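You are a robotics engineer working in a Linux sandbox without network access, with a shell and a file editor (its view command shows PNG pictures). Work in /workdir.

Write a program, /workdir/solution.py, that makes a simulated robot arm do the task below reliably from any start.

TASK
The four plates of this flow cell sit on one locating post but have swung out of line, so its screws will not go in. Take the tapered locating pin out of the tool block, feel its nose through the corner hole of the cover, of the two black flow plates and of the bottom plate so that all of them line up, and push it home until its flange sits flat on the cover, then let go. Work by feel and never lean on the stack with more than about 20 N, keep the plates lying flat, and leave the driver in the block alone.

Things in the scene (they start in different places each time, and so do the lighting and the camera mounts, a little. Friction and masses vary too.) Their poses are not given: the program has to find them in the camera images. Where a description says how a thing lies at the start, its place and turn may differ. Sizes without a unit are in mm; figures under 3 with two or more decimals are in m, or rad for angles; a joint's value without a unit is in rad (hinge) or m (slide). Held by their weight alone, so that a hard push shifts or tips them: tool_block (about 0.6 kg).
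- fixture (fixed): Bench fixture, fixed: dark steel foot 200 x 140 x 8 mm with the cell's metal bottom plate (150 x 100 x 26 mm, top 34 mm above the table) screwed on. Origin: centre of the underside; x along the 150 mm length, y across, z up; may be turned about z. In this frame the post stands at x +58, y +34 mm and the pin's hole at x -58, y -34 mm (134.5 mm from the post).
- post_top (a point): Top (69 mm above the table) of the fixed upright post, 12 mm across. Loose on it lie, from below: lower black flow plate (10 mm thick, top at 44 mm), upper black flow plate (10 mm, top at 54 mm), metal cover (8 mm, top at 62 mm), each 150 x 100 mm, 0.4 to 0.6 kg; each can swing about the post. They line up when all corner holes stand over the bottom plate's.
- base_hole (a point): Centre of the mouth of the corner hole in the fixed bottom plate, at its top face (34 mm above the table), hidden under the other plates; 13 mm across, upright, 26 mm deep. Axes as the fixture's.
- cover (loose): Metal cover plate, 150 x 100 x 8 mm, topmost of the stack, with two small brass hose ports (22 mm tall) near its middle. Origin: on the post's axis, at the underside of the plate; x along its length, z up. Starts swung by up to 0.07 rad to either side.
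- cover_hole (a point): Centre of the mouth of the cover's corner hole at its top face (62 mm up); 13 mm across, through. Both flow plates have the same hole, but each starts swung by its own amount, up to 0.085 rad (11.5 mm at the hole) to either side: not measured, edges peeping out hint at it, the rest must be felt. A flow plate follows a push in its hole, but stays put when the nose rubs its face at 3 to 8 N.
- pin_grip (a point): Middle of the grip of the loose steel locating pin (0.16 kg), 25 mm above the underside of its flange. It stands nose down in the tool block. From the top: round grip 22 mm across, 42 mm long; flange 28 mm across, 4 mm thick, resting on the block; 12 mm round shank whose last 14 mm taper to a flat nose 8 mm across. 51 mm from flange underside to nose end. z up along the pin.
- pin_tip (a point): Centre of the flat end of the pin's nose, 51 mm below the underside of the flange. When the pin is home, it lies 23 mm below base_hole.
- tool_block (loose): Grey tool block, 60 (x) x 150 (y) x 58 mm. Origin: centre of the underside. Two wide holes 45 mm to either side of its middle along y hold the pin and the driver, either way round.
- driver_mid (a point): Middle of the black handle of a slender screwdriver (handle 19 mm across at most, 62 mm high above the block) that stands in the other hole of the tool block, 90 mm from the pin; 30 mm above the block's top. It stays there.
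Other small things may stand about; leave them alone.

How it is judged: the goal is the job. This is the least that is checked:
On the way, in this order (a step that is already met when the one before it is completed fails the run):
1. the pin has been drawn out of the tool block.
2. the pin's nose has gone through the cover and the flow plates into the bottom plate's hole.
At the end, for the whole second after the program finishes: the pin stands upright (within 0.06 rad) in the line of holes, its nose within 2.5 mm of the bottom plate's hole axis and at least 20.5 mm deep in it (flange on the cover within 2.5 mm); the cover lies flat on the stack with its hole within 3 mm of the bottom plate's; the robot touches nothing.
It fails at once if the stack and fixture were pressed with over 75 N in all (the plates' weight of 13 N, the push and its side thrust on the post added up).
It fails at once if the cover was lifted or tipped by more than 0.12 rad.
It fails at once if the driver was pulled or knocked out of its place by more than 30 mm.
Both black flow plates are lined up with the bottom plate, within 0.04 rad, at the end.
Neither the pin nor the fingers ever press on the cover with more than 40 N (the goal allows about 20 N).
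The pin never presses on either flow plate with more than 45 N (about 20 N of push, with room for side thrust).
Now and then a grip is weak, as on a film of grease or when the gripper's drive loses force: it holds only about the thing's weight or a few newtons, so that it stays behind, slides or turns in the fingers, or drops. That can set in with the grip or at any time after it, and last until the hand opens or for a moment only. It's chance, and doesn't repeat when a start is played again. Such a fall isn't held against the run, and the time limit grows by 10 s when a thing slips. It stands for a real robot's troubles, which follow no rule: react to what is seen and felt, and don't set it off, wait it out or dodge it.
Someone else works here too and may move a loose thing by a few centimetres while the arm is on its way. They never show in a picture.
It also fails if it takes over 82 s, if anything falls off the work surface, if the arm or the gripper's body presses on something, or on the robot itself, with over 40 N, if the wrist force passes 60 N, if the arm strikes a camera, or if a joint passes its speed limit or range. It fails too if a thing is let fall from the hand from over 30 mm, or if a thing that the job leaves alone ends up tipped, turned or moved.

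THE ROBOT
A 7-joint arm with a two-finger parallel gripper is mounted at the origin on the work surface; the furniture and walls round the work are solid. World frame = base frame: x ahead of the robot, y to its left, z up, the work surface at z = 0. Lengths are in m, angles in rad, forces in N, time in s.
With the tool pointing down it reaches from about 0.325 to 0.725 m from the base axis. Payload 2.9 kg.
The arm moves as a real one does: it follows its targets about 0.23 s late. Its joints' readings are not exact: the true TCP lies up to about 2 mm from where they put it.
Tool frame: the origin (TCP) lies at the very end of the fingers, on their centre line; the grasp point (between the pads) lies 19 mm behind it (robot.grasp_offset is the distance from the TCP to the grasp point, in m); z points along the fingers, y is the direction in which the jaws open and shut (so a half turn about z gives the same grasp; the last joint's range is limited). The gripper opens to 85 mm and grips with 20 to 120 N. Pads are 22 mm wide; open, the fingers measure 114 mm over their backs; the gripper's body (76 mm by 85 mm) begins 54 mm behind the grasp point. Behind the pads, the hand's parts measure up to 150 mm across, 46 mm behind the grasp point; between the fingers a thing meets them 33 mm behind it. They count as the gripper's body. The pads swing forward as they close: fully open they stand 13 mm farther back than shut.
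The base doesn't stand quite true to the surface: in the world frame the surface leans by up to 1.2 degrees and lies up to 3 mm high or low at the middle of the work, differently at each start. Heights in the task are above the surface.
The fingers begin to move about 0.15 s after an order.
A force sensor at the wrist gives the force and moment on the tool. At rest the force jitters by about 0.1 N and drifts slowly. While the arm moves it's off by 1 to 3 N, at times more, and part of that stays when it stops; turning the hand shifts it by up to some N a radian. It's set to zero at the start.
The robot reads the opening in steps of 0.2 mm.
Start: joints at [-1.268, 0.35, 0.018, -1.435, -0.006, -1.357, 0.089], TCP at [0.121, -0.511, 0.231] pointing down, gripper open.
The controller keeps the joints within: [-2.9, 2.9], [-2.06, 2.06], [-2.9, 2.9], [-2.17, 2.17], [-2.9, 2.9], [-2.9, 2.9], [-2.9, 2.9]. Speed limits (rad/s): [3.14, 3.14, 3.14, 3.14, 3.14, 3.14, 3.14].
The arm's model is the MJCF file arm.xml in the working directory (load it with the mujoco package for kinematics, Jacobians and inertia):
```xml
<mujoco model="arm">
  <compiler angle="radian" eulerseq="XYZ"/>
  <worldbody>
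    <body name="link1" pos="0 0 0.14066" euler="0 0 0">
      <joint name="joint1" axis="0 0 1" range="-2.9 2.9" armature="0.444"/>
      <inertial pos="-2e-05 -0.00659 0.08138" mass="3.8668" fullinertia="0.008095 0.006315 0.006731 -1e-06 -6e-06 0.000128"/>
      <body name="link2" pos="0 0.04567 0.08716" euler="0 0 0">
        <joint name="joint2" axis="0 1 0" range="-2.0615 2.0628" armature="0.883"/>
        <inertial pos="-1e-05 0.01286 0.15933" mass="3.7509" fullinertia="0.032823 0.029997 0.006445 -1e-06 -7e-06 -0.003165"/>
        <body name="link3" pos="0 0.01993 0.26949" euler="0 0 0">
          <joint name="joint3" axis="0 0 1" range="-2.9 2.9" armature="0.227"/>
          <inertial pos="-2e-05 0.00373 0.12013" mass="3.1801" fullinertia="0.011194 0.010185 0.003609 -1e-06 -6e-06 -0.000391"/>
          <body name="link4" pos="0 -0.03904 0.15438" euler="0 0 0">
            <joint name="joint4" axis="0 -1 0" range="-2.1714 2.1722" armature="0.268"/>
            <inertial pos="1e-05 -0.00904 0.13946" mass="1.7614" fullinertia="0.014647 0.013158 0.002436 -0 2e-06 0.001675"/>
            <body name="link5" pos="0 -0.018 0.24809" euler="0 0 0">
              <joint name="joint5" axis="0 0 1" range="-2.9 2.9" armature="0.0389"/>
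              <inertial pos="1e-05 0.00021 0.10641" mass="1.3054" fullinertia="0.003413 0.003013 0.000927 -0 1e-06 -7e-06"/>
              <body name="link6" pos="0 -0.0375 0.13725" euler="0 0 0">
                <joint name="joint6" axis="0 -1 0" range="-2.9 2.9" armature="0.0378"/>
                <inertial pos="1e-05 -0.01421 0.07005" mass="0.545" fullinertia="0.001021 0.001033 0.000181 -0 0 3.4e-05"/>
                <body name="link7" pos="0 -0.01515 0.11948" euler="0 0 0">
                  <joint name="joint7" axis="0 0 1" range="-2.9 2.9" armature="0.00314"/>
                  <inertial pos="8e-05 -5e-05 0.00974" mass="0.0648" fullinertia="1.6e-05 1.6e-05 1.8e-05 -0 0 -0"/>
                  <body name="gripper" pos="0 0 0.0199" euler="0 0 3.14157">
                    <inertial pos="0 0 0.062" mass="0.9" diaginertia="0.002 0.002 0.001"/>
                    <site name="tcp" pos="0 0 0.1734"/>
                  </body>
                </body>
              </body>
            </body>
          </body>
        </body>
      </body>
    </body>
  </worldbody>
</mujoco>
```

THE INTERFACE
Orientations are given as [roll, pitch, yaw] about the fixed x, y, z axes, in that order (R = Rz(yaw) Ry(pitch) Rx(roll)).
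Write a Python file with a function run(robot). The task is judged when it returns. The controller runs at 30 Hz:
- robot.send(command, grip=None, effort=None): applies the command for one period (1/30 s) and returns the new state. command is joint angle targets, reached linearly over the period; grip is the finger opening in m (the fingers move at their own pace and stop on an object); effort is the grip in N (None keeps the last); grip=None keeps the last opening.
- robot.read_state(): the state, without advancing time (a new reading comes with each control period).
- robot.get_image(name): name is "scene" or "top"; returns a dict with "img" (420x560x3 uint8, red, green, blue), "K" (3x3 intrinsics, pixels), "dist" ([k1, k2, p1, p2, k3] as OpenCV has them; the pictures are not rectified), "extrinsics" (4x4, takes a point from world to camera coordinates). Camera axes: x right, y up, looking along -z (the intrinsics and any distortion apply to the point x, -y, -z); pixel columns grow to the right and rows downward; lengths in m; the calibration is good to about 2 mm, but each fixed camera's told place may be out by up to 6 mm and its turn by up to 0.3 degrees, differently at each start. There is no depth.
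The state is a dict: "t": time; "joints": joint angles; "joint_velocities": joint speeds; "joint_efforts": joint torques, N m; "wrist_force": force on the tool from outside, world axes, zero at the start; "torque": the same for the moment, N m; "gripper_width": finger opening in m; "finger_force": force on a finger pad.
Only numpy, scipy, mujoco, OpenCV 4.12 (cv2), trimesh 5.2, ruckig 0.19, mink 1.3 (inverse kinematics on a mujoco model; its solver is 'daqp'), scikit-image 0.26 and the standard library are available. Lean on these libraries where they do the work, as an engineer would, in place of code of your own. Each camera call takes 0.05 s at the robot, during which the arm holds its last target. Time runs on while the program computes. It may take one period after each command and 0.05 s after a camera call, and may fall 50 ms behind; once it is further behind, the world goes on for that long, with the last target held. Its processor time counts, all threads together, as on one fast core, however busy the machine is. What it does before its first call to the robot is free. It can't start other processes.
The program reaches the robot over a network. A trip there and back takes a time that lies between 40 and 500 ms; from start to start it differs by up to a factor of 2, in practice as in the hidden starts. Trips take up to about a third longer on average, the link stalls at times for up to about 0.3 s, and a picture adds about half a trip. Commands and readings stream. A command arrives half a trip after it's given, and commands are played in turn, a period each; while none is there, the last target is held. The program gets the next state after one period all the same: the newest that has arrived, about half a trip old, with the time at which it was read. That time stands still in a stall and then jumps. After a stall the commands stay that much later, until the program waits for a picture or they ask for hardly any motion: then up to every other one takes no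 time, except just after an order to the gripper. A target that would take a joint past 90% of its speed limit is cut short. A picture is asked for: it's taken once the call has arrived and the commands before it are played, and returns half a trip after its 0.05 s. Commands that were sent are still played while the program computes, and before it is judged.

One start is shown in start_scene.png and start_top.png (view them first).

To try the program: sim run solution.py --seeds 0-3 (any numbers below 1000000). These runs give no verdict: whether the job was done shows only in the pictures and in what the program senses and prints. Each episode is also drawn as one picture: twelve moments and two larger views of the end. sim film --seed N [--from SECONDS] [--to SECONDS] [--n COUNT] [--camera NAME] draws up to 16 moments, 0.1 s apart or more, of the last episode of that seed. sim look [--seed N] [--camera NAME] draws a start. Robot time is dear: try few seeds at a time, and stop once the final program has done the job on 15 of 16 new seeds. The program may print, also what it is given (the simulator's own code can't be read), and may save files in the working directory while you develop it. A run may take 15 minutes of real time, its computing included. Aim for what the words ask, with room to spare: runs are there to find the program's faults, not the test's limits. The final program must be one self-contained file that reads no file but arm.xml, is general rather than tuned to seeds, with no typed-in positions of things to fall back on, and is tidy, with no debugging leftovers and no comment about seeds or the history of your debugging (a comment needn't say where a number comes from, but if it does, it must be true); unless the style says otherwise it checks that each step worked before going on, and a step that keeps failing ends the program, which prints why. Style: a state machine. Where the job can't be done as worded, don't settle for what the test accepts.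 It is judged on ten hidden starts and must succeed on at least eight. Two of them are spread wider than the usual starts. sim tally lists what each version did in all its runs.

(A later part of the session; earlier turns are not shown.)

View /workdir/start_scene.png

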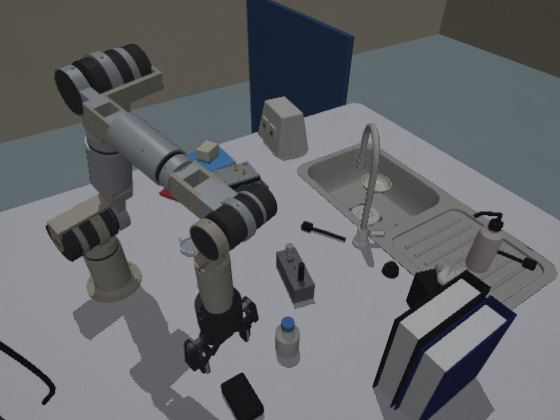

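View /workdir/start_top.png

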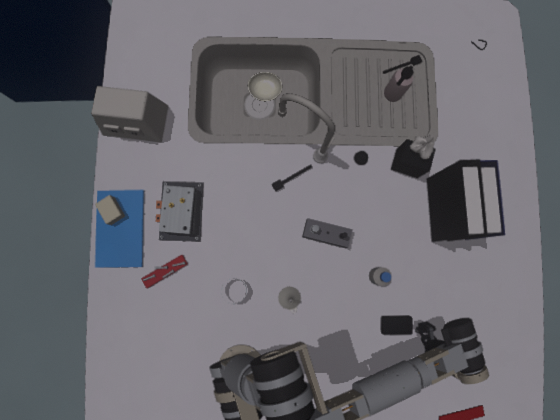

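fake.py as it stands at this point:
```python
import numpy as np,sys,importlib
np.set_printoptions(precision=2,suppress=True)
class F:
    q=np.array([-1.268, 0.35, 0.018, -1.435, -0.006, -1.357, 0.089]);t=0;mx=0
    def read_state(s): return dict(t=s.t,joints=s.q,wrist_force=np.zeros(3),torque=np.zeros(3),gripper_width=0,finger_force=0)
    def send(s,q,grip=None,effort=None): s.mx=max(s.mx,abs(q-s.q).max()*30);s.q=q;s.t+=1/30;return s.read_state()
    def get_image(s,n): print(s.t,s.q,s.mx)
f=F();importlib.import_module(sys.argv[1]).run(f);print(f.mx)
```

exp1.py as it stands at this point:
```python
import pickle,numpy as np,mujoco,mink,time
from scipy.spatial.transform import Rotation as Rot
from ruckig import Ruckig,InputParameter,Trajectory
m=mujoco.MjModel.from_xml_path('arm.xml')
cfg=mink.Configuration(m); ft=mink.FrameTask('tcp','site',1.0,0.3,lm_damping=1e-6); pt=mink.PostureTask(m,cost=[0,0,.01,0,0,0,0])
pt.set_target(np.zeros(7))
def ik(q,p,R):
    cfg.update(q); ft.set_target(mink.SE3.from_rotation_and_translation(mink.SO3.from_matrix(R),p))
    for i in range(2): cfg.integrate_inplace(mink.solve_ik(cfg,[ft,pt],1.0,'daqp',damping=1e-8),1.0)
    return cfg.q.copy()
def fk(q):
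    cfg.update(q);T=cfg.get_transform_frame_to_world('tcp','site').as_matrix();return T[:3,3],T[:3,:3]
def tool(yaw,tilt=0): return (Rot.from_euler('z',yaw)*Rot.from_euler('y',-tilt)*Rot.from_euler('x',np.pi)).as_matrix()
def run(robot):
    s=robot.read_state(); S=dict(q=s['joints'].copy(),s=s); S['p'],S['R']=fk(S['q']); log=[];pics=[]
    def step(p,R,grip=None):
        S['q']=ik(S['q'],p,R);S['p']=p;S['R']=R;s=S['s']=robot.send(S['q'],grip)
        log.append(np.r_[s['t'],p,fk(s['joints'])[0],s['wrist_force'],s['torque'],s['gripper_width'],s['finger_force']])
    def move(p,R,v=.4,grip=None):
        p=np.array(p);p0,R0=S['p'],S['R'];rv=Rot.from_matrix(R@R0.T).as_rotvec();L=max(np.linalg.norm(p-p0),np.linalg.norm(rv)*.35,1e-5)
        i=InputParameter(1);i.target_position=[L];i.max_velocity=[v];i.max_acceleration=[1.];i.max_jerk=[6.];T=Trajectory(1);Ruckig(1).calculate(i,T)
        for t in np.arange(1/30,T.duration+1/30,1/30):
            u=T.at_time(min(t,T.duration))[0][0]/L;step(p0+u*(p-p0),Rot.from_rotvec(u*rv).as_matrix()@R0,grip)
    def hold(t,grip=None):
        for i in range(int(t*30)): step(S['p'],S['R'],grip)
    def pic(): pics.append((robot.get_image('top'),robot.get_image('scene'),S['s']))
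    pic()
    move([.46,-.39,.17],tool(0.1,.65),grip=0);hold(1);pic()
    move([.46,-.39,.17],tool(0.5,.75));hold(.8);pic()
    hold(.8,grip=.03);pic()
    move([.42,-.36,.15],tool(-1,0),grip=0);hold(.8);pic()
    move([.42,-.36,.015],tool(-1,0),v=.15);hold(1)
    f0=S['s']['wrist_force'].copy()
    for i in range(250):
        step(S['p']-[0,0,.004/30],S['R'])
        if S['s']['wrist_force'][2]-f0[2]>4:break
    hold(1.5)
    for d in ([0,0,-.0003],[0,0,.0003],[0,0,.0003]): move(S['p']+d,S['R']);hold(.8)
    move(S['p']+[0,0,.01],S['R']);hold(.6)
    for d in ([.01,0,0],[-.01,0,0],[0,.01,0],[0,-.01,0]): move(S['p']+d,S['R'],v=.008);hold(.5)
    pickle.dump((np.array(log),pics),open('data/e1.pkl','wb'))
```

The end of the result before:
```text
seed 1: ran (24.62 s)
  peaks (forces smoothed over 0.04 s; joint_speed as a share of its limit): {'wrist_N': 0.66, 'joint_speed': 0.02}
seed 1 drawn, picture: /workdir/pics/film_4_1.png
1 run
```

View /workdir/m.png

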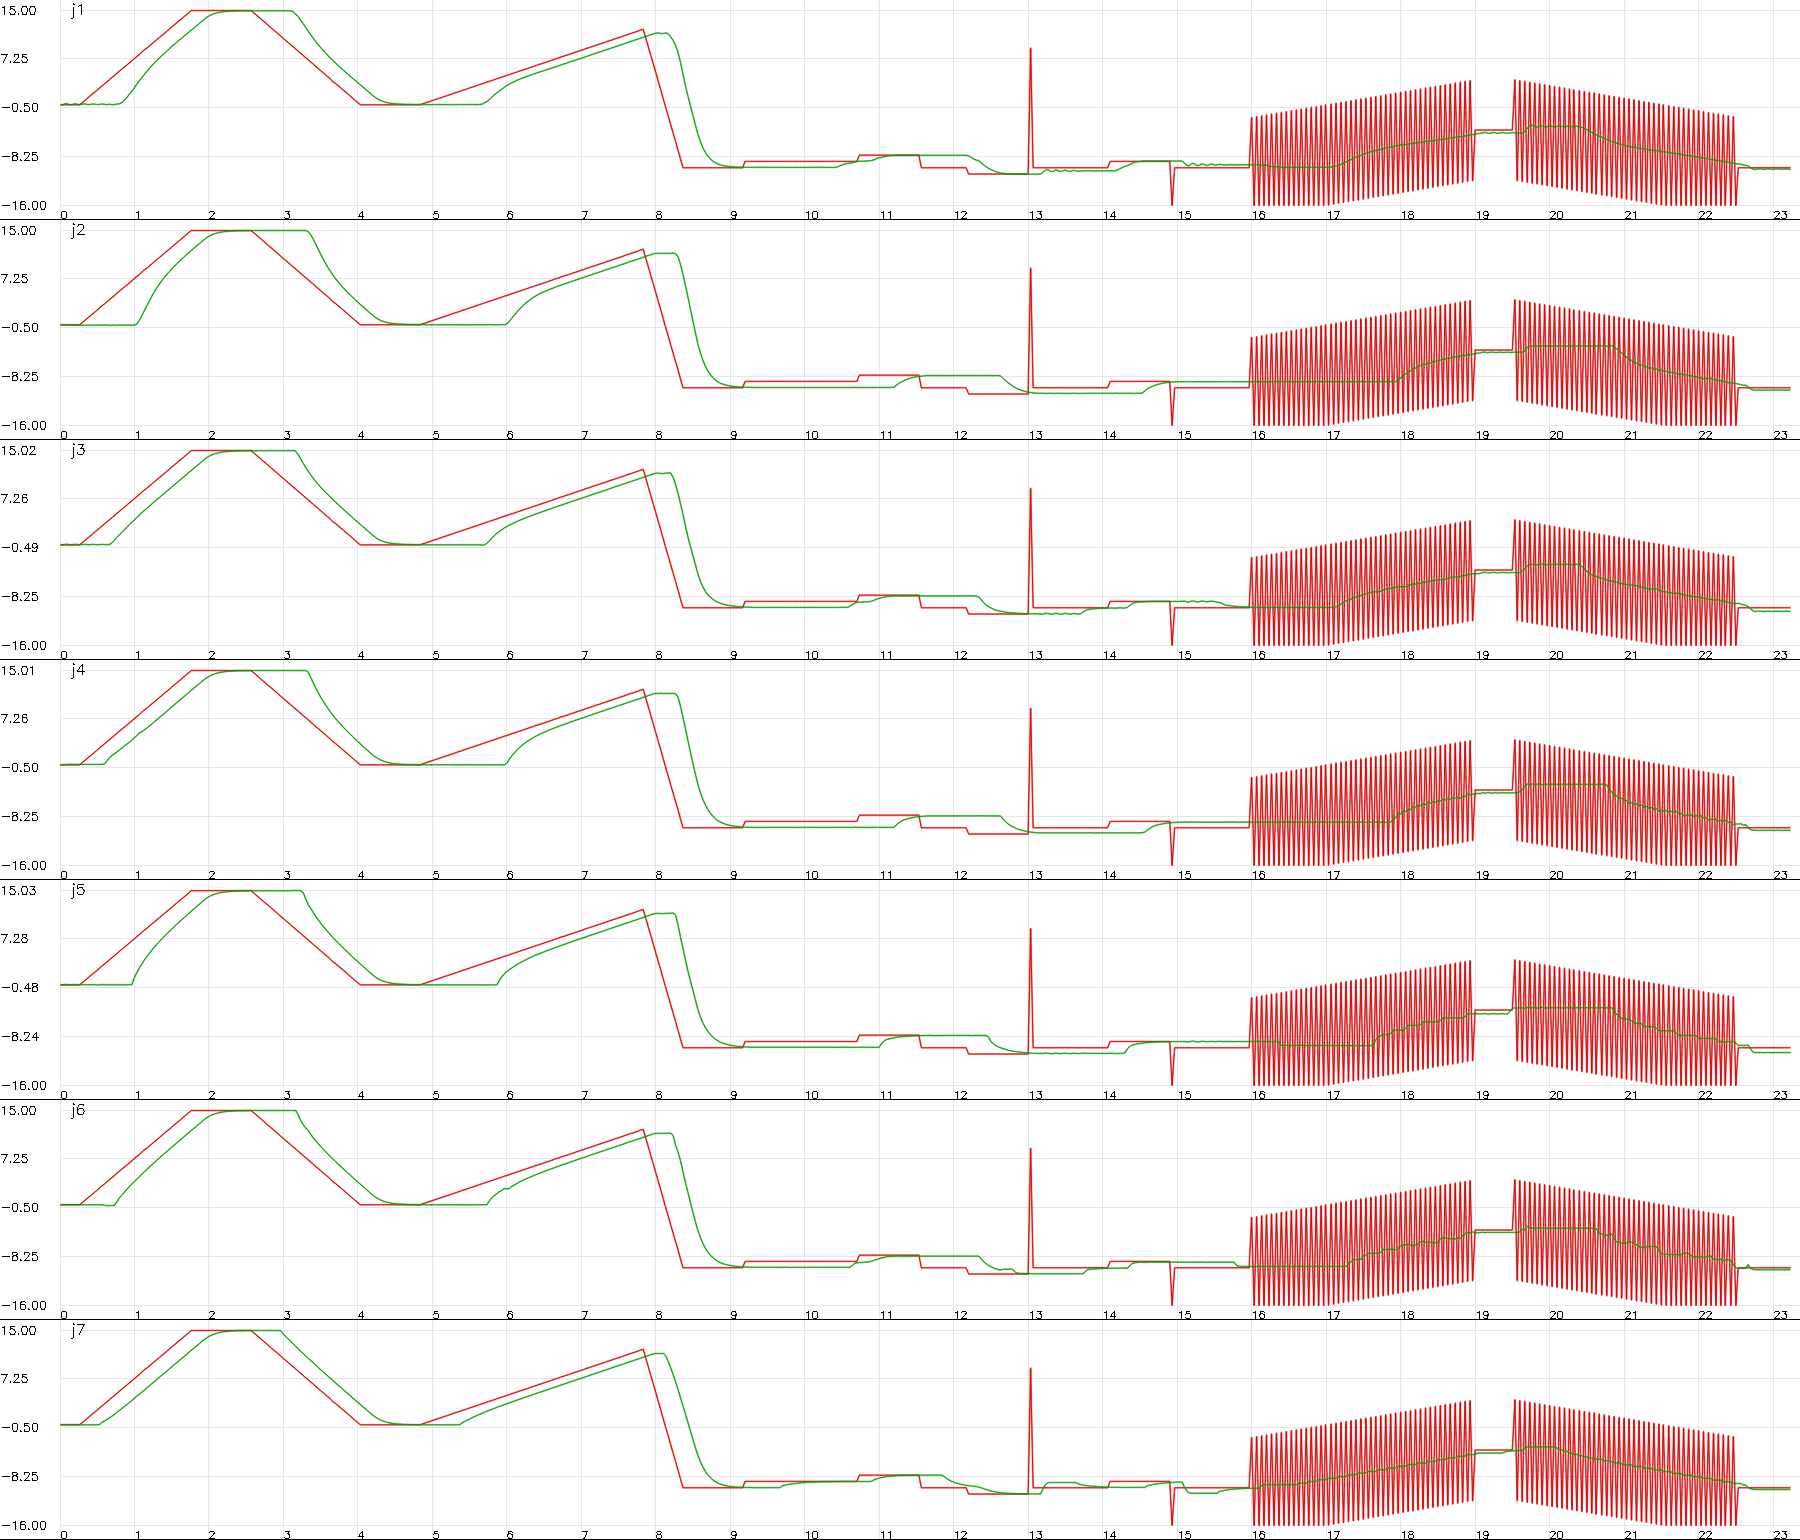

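```bash
cd /workdir; python -c "
import pickle,numpy as np,cv2,pl
L=pickle.load(open('data/e2.pkl','rb'))
pl.plot(L[:,0],[('j2',L[:,[1,3]].clip(-.016,.016)*1e3)]+[('j%d'%(j+1),L[:,16+j]) for j in range(7)],'m.png',H=200)
np.set_printoptions(precision=3,suppress=True,linewidth=200)
print(np.c_[L[:,0],L[:,1:4]*1e3,L[:,16:23]][372:415])
print(np.c_[L[:,0],L[:,1:4]*1e3,L[:,16:23]][:30])
"
```

View /workdir/m.png

```text
[[ 12.392 -11.     -9.527  -8.072  -1.791 -30.423  -3.255   9.774  -2.076  -0.907  -0.095]
 [ 12.425 -11.     -9.853  -8.068  -1.724 -31.421  -3.207   9.292  -2.256  -0.944  -0.097]
 [ 12.458 -11.    -10.096  -8.071  -1.789 -32.391  -3.336   8.823  -2.119  -0.929  -0.101]
 [ 12.492 -11.    -10.291  -8.068  -1.843 -33.313  -3.353   8.355  -2.053  -0.956  -0.077]
 [ 12.525 -11.    -10.49   -8.074  -1.821 -34.267  -3.279   7.891  -2.04   -0.947  -0.082]
 [ 12.558 -11.    -10.645  -8.067  -1.785 -35.15   -3.253   7.414  -2.046  -0.915  -0.096]
 [ 12.592 -11.    -10.751  -8.07   -1.849 -36.109  -3.315   6.936  -2.068  -0.929  -0.101]
 [ 12.625 -11.    -10.854  -8.163  -1.783 -35.538  -3.42    7.362  -2.042  -0.986  -0.092]
 [ 12.658 -11.    -10.899  -8.551  -1.851 -34.667  -3.305   7.523  -2.061  -1.022  -0.106]
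 [ 12.692 -11.    -10.945  -8.908  -1.869 -34.714  -3.376   7.491  -2.046  -1.078  -0.112]
 [ 12.725 -11.    -10.98   -9.23   -1.845 -34.731  -3.338   7.513  -2.083  -1.113  -0.097]
 [ 12.758 -11.    -11.001  -9.53   -1.852 -34.688  -3.355   7.475  -2.049  -1.127  -0.096]
 [ 12.792 -11.    -11.015  -9.79   -1.827 -34.712  -3.364   7.461  -2.064  -0.999  -0.095]
 [ 12.825 -11.    -11.018 -10.024  -1.884 -34.628  -3.331   7.534  -2.101  -0.898  -0.111]
 [ 12.858 -11.    -11.027 -10.217  -1.86  -34.618  -3.355   7.456  -2.084  -0.926  -0.129]
 [ 12.892 -11.    -11.031 -10.379  -1.893 -34.659  -3.336   7.476  -2.063  -0.941  -0.104]
 [ 12.925 -11.    -11.028 -10.508  -1.847 -34.642  -3.353   7.47   -2.082  -0.96   -0.094]
 [ 12.958 -11.    -11.027 -10.617  -1.825 -34.665  -3.369   7.483  -2.063  -0.926  -0.088]
 [ 12.992 -11.    -11.028 -10.705  -1.852 -34.651  -3.356   7.476  -2.068  -0.931  -0.111]
 [ 13.025   9.    -11.027 -10.772  -1.828 -34.693  -3.36    7.498  -2.087  -0.934  -0.09 ]
 [ 13.058 -10.    -11.029 -10.827  -1.822 -34.664  -3.336   7.468  -2.078  -0.945  -0.093]
 [ 13.092 -10.    -11.028 -10.871  -1.85  -34.652  -3.371   7.455  -2.041  -0.935  -0.091]
 [ 13.125 -10.    -11.028 -10.899  -1.287 -34.043  -3.103   7.681  -2.016  -0.887  -0.093]
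 [ 13.158 -10.    -11.01  -10.892   2.98  -25.401  -0.045  10.719  -1.325  -0.219   0.071]
 [ 13.192 -10.    -10.716 -10.89    3.016 -24.717   0.81   11.513  -0.909   0.216   0.082]
 [ 13.225 -10.    -10.345 -10.903   2.062 -25.737   0.854  11.53   -0.714   0.426   0.086]
 [ 13.258 -10.    -10.321 -10.9     1.694 -26.252   0.879  11.585  -0.615   0.53    0.089]
 [ 13.292 -10.    -10.578 -10.886   1.337 -26.418   0.96   11.604  -0.549   0.608   0.115]
 [ 13.325 -10.    -10.585 -10.893   1.246 -26.376   1.02   11.64   -0.505   0.625   0.101]
 [ 13.358 -10.    -10.385 -10.902   1.237 -26.261   1.126  11.744  -0.459   0.697   0.084]
 [ 13.392 -10.    -10.445 -10.89    1.261 -26.073   1.244  11.837  -0.403   0.694   0.055]
 [ 13.425 -10.    -10.606 -10.895   1.316 -25.822   1.319  11.898  -0.398   0.741   0.009]
 [ 13.458 -10.    -10.503 -10.896   1.467 -25.535   1.486  12.     -0.359   0.798  -0.008]
 [ 13.492 -10.    -10.392 -10.894   1.559 -25.263   1.577  12.103  -0.348   0.8    -0.054]
 [ 13.525 -10.    -10.524 -10.897   1.632 -24.963   1.725  12.25   -0.32    0.872  -0.054]
 [ 13.558 -10.    -10.579 -10.893   1.773 -24.675   1.849  12.348  -0.289   0.895  -0.08 ]
 [ 13.592 -10.    -10.444 -10.893   1.86  -24.394   1.99   12.465  -0.252   0.954  -0.109]
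 [ 13.625 -10.    -10.438 -10.899   1.974 -24.037   2.149  12.589  -0.203   0.984  -0.098]
 [ 13.658 -10.    -10.562 -10.894   2.08  -23.79    2.314  12.717  -0.125   1.049  -0.089]
 [ 13.692 -10.    -10.521 -10.893   2.177 -23.48    2.443  12.792  -0.105   1.075  -0.103]
 [ 13.725 -10.    -10.507 -10.904   2.269 -23.198   1.861  12.951  -0.031   1.166  -0.107]
 [ 13.758 -10.    -10.482 -10.898   2.349 -22.904   1.757  13.046  -0.025   0.892  -0.092]
 [ 13.792 -10.    -10.48  -10.887   2.436 -22.614   1.746  13.2     0.029   0.892  -0.106]]
[[  0.      0.      0.      0.      0.087 -35.142  -1.284  17.286  -1.986  -0.066   0.018]
 [  0.025   0.     -0.027  -0.016   0.102 -35.204  -1.317  17.304  -1.981  -0.053   0.018]
 [  0.058   0.      0.139  -0.03    0.121 -35.214  -1.308  17.274  -2.005  -0.048   0.013]
 [  0.092   0.      0.152  -0.048  -0.022 -35.154  -1.225  17.256  -1.984  -0.051   0.003]
 [  0.125   0.     -0.     -0.06   -1.301 -35.175  -0.562  17.28   -2.003  -0.032   0.012]
 [  0.158   0.      0.033  -0.058  -1.823 -35.142  -0.406  17.226  -2.01   -0.023   0.025]
 [  0.192   0.      0.159  -0.055  -2.095 -35.151  -0.288  17.252  -2.005  -0.004   0.022]
 [  0.225   0.      0.09   -0.06   -2.209 -35.097  -0.143  17.228  -2.027   0.003   0.028]
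 [  0.258   0.     -0.     -0.056  -2.212 -35.097  -0.062  17.244  -2.029   0.032   0.035]
 [  0.292   0.333   0.093  -0.056  -2.155 -35.053   0.007  17.199  -2.033  -0.004   0.057]
 [  0.325   0.667   0.14   -0.065  -2.098 -35.05    0.069  17.178  -2.041   0.036   0.042]
 [  0.358   1.      0.042  -0.058  -2.036 -35.023   0.092  17.181  -2.017   0.064   0.05 ]
 [  0.392   1.333   0.031  -0.054  -1.946 -35.021   0.129  17.155  -2.033   0.074   0.091]
 [  0.425   1.667   0.123  -0.063  -1.792 -34.797   0.229  17.197  -2.008   0.101   0.071]
 [  0.458   2.      0.101  -0.061  -1.535 -34.448   0.335  17.317  -1.986   0.119   0.091]
 [  0.492   2.333   0.027  -0.054  -1.24  -33.975   0.554  17.497  -1.906   0.2     0.116]
 [  0.525   2.667   0.073  -0.059  -0.874 -33.36    0.8    17.744  -1.862   0.285   0.112]
 [  0.558   3.      0.123  -0.062  -0.476 -32.641   1.133  18.05   -1.79    0.37    0.1  ]
 [  0.592   3.333   0.063  -0.031  -0.048 -31.825   1.507  17.719  -1.651   0.466   0.079]
 [  0.625   3.667   0.036  -0.035   0.455 -30.864   1.921  17.284  -1.505   0.639   0.083]
 [  0.658   4.      0.104  -0.099   0.952 -29.835   2.413  17.146  -1.346   0.818   0.096]
 [  0.692   4.333   0.008  -0.056   1.59  -28.696   1.974  17.188  -1.16    0.98    0.112]
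 [  0.725   4.667   0.041  -0.05    2.188 -27.416   1.933  17.397  -0.958   1.08    0.083]
 [  0.758   5.      0.112  -0.071   2.871 -26.09    1.783  17.306  -0.757   0.948   0.091]
 [  0.792   5.333   0.158  -0.042   2.831 -24.627   1.909  17.276  -0.485   0.913   0.099]
 [  0.825   5.667   0.355  -0.059   2.905 -23.054   1.976  17.325  -0.218   0.956   0.091]
 [  0.858   6.      0.716  -0.059   2.769 -21.378   1.918  17.284   0.031   0.953   0.103]
 [  0.892   6.333   1.168  -0.05    2.702 -19.628   1.854  17.32    0.351   0.946   0.091]
 [  0.925   6.667   1.668  -0.057   2.674 -17.714   1.871  17.308   0.661   0.973   0.102]
 [  0.958   7.      2.188  -0.055   2.65  -15.796   1.86   17.322   0.749   0.922   0.127]]
```

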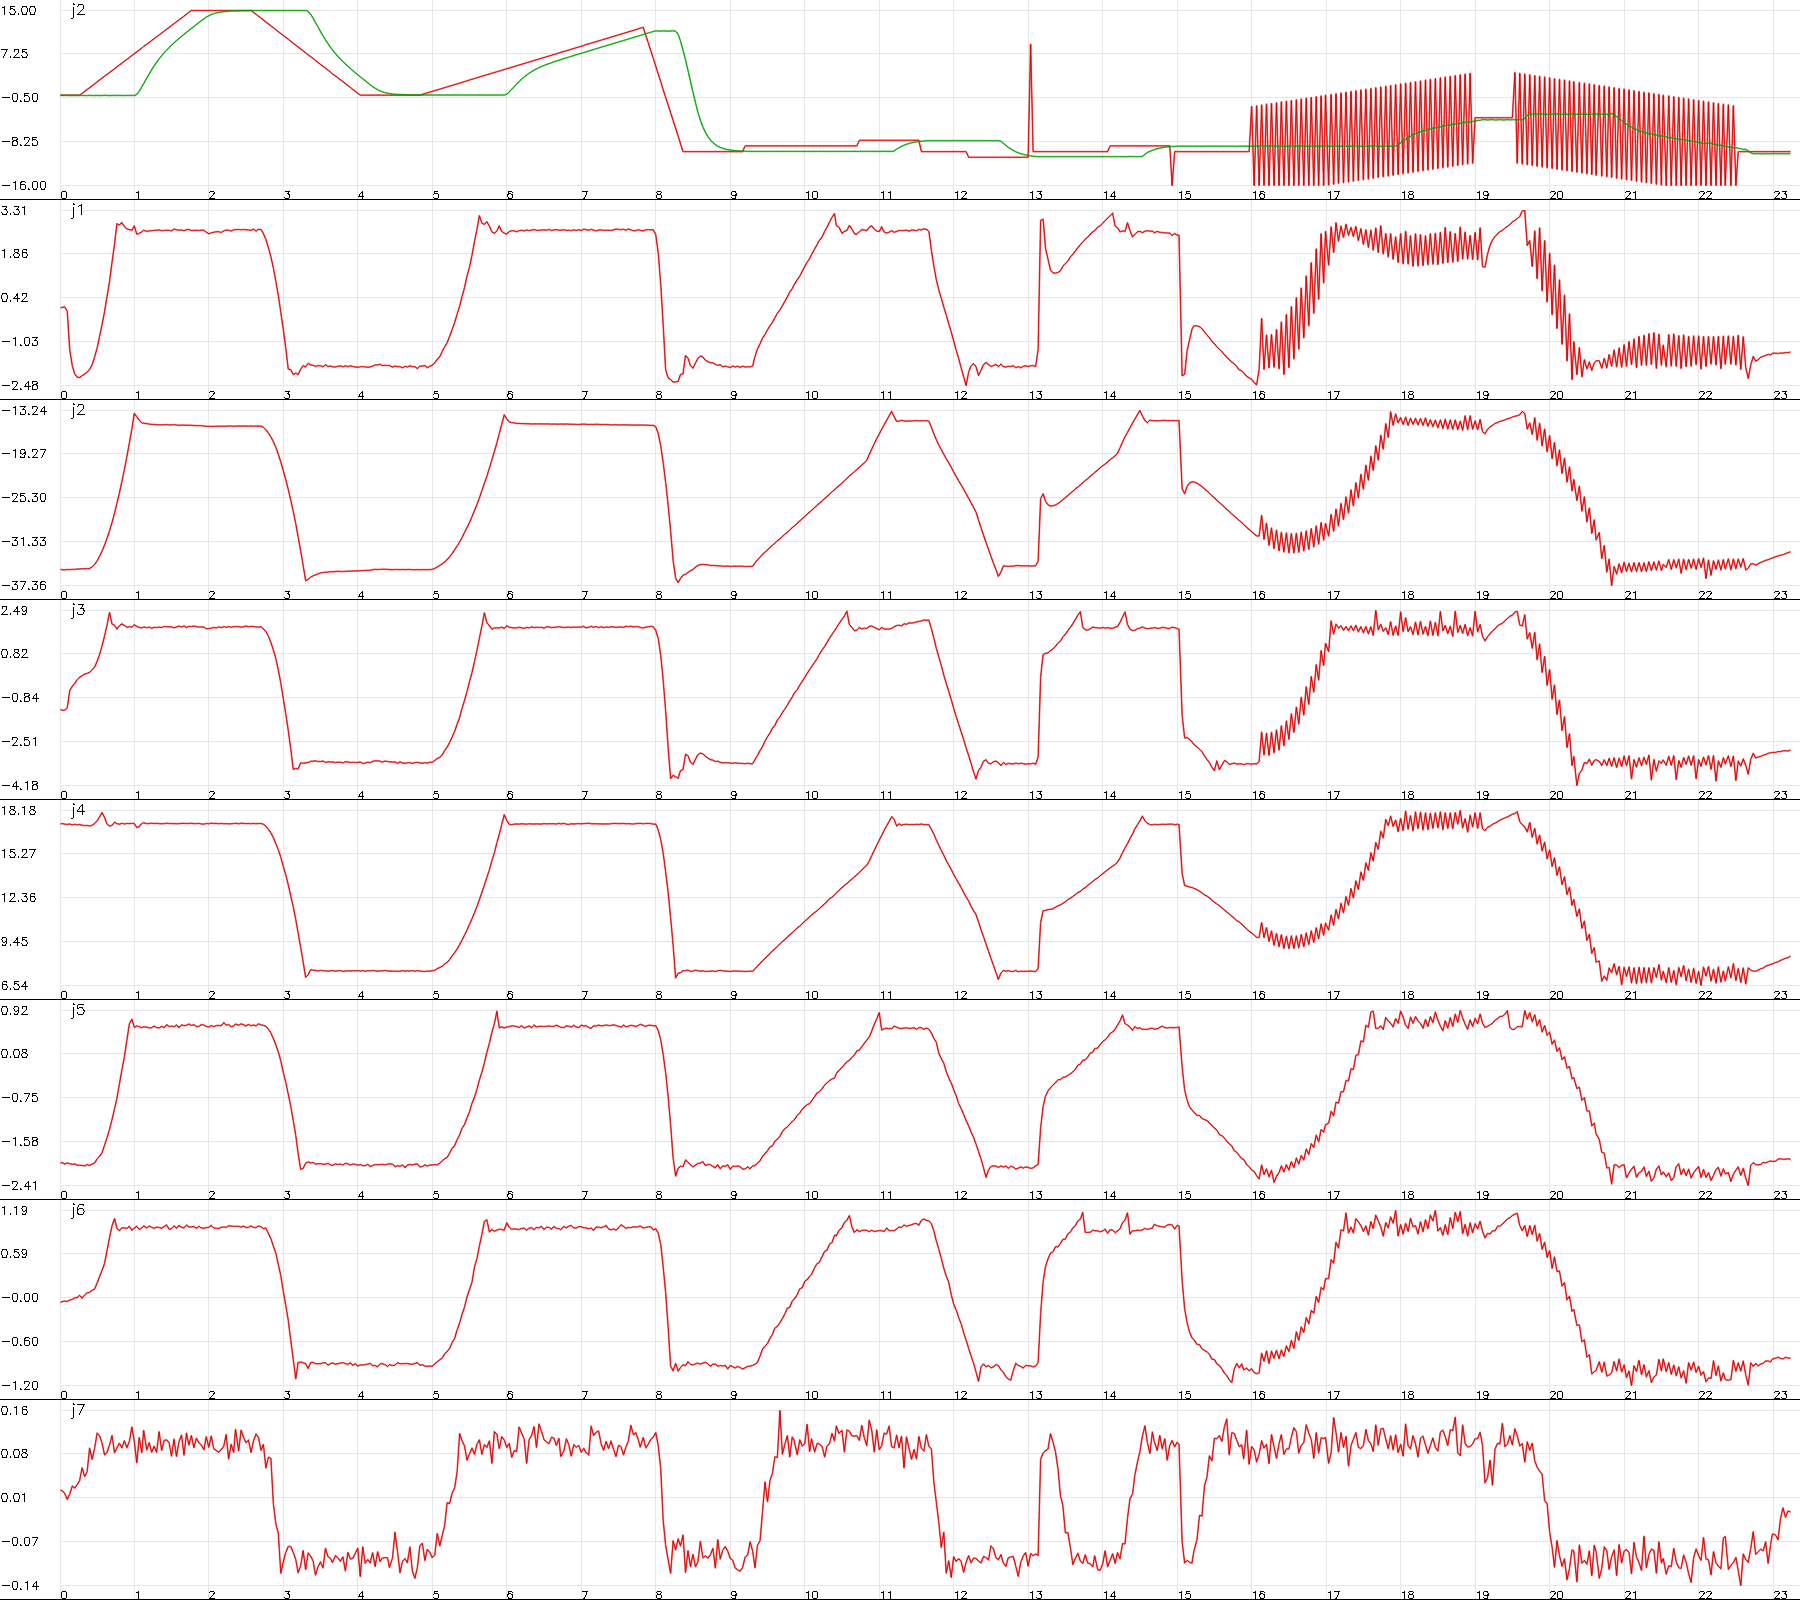

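```bash
cd /workdir; python - <<'E'
s=open('exp1.py').read()
a=s.index("    pic()\n")
s=s[:a].replace("s['gripper_width'],s['finger_force']]","S['q'],s['joints'],s['joint_efforts']]")+"""    move([.44,-.36,.2],tool(-1,0),grip=0)
    move([.44,-.36,.007],tool(-1,0),v=.3);hold(.8)
    f0=S['s']['wrist_force'].copy()
    for i in range(250):
        step(S['p']-[0,0,.002/30],S['R'])
        if S['s']['wrist_force'][2]-f0[2]>1:break
    hold(1.5)
    move(S['p']-[0,0,.002],S['R'],v=.001);hold(1)
    move(S['p']+[0,0,.003],S['R'],v=.01);hold(2)
    move(S['p']+[0,0,.002],S['R'],v=.01);hold(1)
    move(S['p']-[0,0,.003],S['R'],v=.01);hold(1.5)
    for d in ([.01,0,0],[-.01,0,0],[0,.01,0],[0,-.01,0]): move(S['p']+d,S['R'],v=.006);hold(.4)
    move(S['p']+[0,0,.01],S['R']);hold(.6)
    pickle.dump((np.array(log),pics),open('data/e3.pkl','wb'))
"""
open('exp3.py','w').write(s)
E
sim run exp3.py --seeds 0
python -c "
import pickle,numpy as np,cv2,pl
L,P=pickle.load(open('data/e3.pkl','rb'));L=L[L[:,0]>4]
qc=L[:,13:20];q=L[:,20:27];tau=L[:,27:34]
pl.plot(L[:,0],[('z',np.minimum(L[:,[3,6]],.005)*1e3),('err',np.clip(L[:,4:7]-L[:,1:4],-.005,.005)*1e3),('F',L[:,7:10]),('e1246',((qc-q)[:,[0,1,3,5]]*1e3).clip(-8,8)),('t1,3,5,6',tau[:,[0,2,4,5]]),('t2',tau[:,1]),('t4',tau[:,3])],'m.png',H=220)
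"
cat > fit.py <<'E'
import pickle,numpy as np
from scipy.optimize import least_squares
L=pickle.load(open('data/e2.pkl','rb'));L=L[(L[:,0]>.5)&(L[:,0]<15.9)]
t=np.arange(L[0,0],L[-1,0],.002)
from scipy.signal import lfilter
for j in range(6):
    q=np.interp(t,L[:,0],L[:,2+j])
    def res(p,ret=False):
        c=np.interp(t-p[0],L[:,0],L[:,1]);a=np.exp(-.002/p[1]);r=lfilter([1-a],[1,-a],c);e=r-q
        A=np.c_[e,np.cumsum(e)*.002,np.gradient(r,.002),np.gradient(q,.002),t,t*0+1];A=np.array([np.interp(L[:,0],t,x) for x in A.T]).T
        A=A[5:]-A[:-5];y=L[5:,16+j]-L[:-5,16+j]
        w=np.linalg.lstsq(A[20:],y[20:],rcond=None)[0]
        return w if ret else (A@w-y)[20:]
    r=least_squares(res,[.1,.15],diff_step=.02);print(j+1,r.x.round(3),res(r.x,1).round(1),r.fun.std())
E
python fit.py
```

View /workdir/m.png

```text
seed 0: ran (28.22 s)
  peaks (forces smoothed over 0.04 s; joint_speed as a share of its limit): {'wrist_N': 34.27, 'joint_speed': 0.24}
seed 0 drawn, picture: /workdir/pics/film_5_0.png
1 run
1 [0.146 0.151] [1150.3 3758.9   48.7  -82.6    0.     0. ] 0.2538151259458332
2 [0.101 0.195] [ 2.5955e+03  8.8169e+03 -3.1700e+01 -1.6000e+02  2.0000e-01  0.0000e+00] 0.31303644409126125
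3 [0.128 0.183] [1156.3 4612.4    5.9  -50.2    0.     0. ] 0.0746192962345776
4 [0.127 0.186] [1193.7 4699.2    6.8  -55.5    0.     0. ] 0.06353515961639206
5 [0.129 0.19 ] [ 382.8 1694.1   -2.2   -9.8   -0.     0. ] 0.04270030840658214
6 [0.127 0.198] [ 390.3 1690.3   -2.9  -13.6   -0.     0. ] 0.04812672116116893
```

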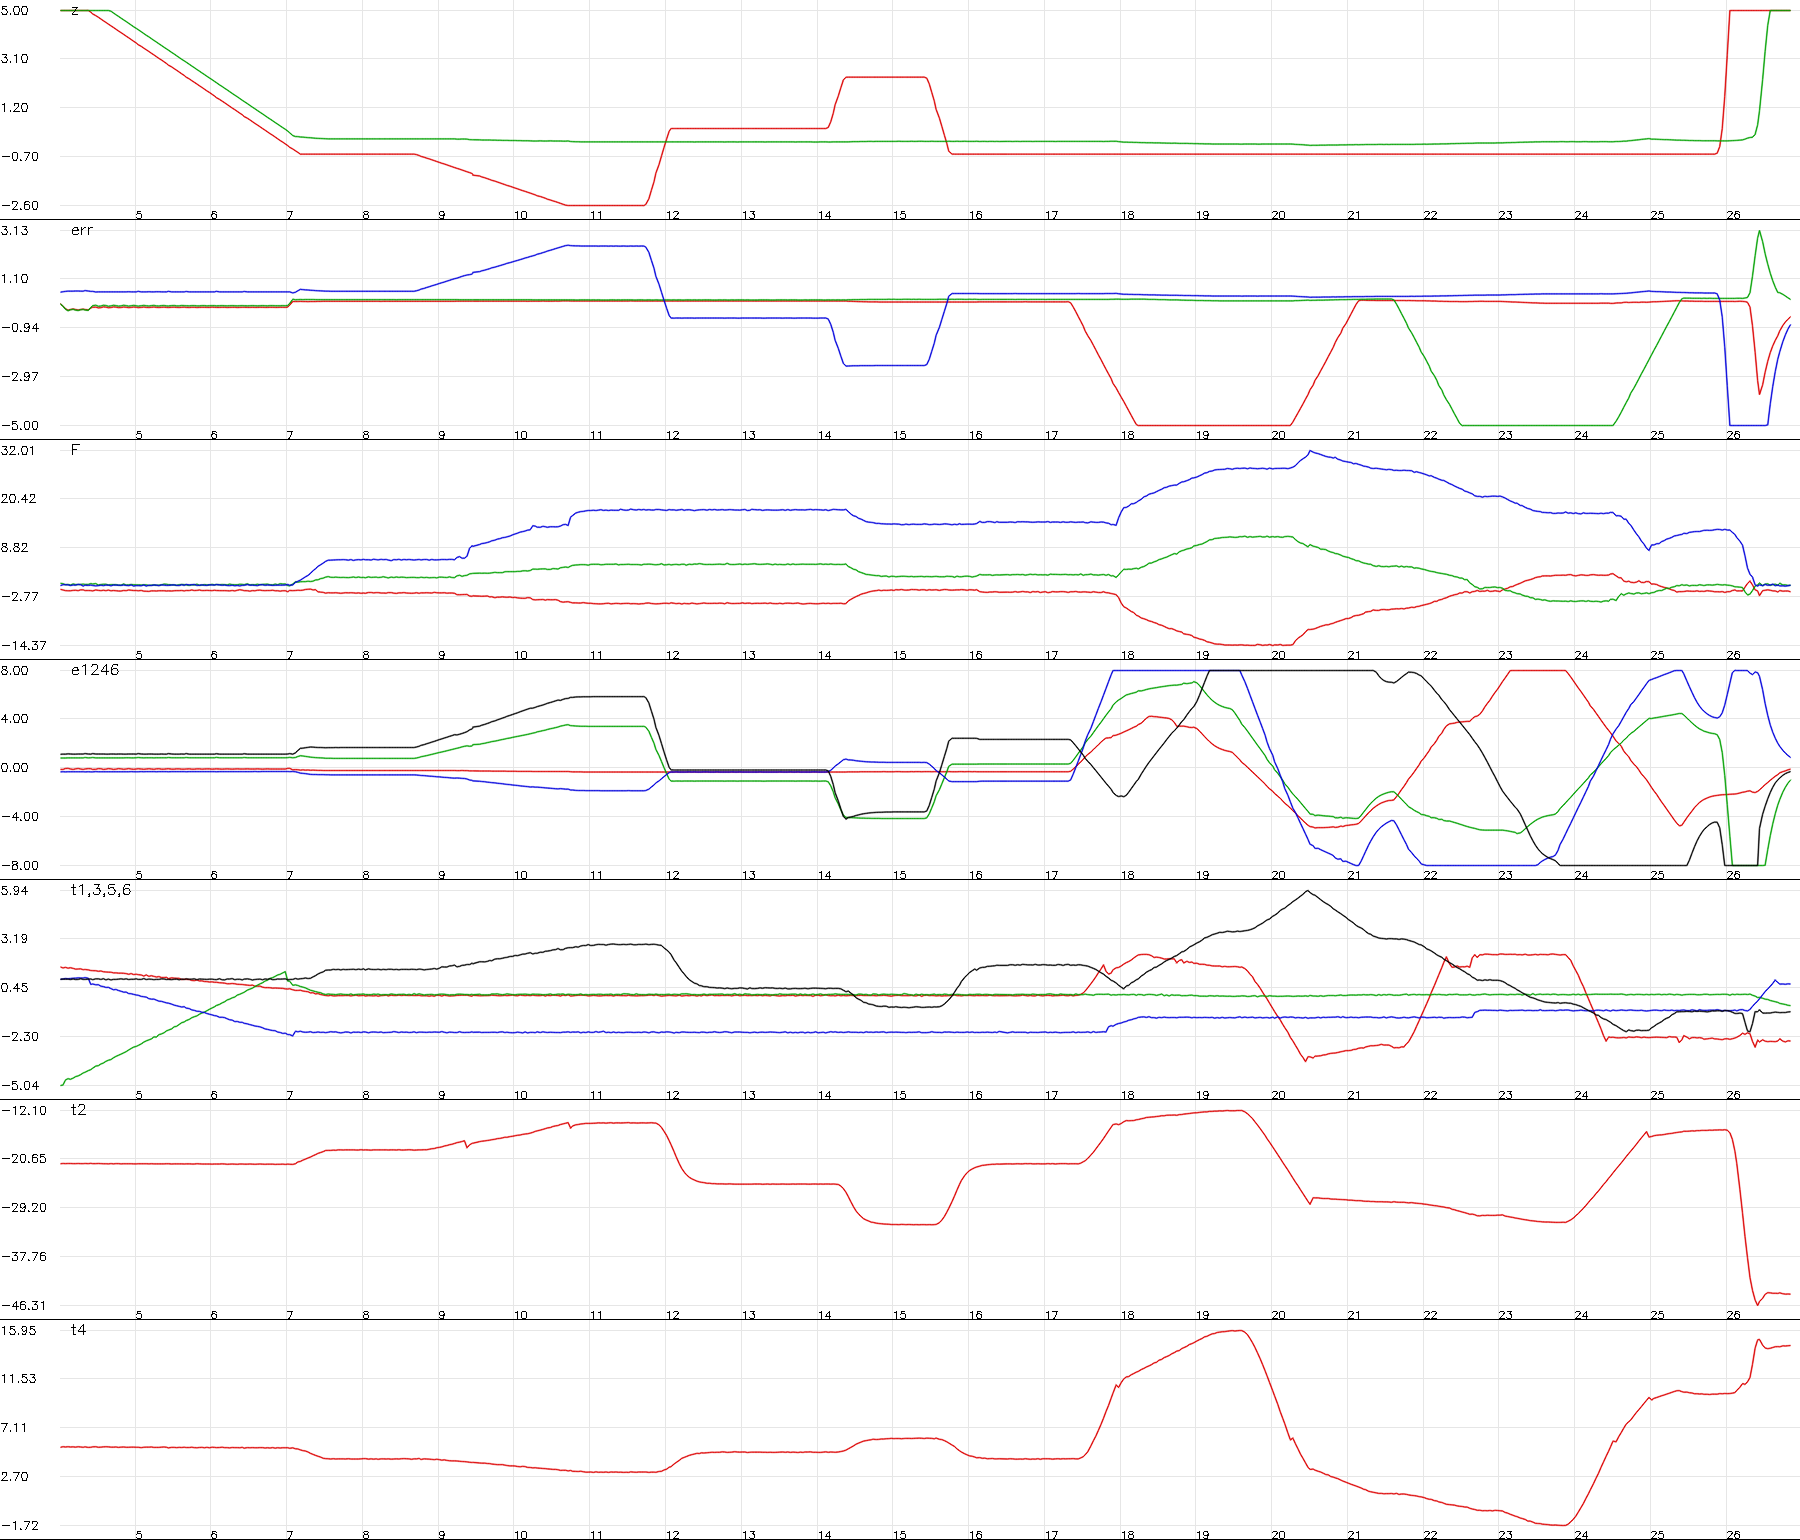

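```bash
cd /workdir; python - <<'E'
s=open('exp1.py').read()
a=s.index("    pic()\n")
s=s[:a]+"""    pic()
    c=np.linalg.inv(pics[0][0]['extrinsics'])[:3,3] if pics[0][0] else np.array([.356,-.104,1.389])
    p=np.array([.46,0,.18]);ray=(p-c)/np.linalg.norm(p-c)
    y=np.cross(ray,[0,1,0]);y/=np.linalg.norm(y);z=Rot.from_rotvec(y*.95).apply(ray)
    R=np.c_[np.cross(-y,z),-y,z]
    if not pics[0][0]: print(R)
    move(p,R,grip=0);hold(.9);pic()
    if pics[0][0]: pickle.dump(pics,open('data/s%d.pkl'%int(abs(c[0])*1e6),'wb'))
"""
open('exp4.py','w').write(s)
E
python fake.py exp4
```

```text
0 [-1.27  0.35  0.02 -1.44 -0.01 -1.36  0.09] 0
0 [-1.27  0.35  0.02 -1.44 -0.01 -1.36  0.09] 0
[[ 0.07 -1.    0.04]
 [-0.51  0.    0.86]
 [-0.86 -0.09 -0.51]]
3.0333333333333323 [-0.5   0.56 -0.   -1.61  0.89 -1.59  0.75] 0.7656737177422768
3.0333333333333323 [-0.5   0.56 -0.   -1.61  0.89 -1.59  0.75] 0.7656737177422768
0.7656737177422768
```

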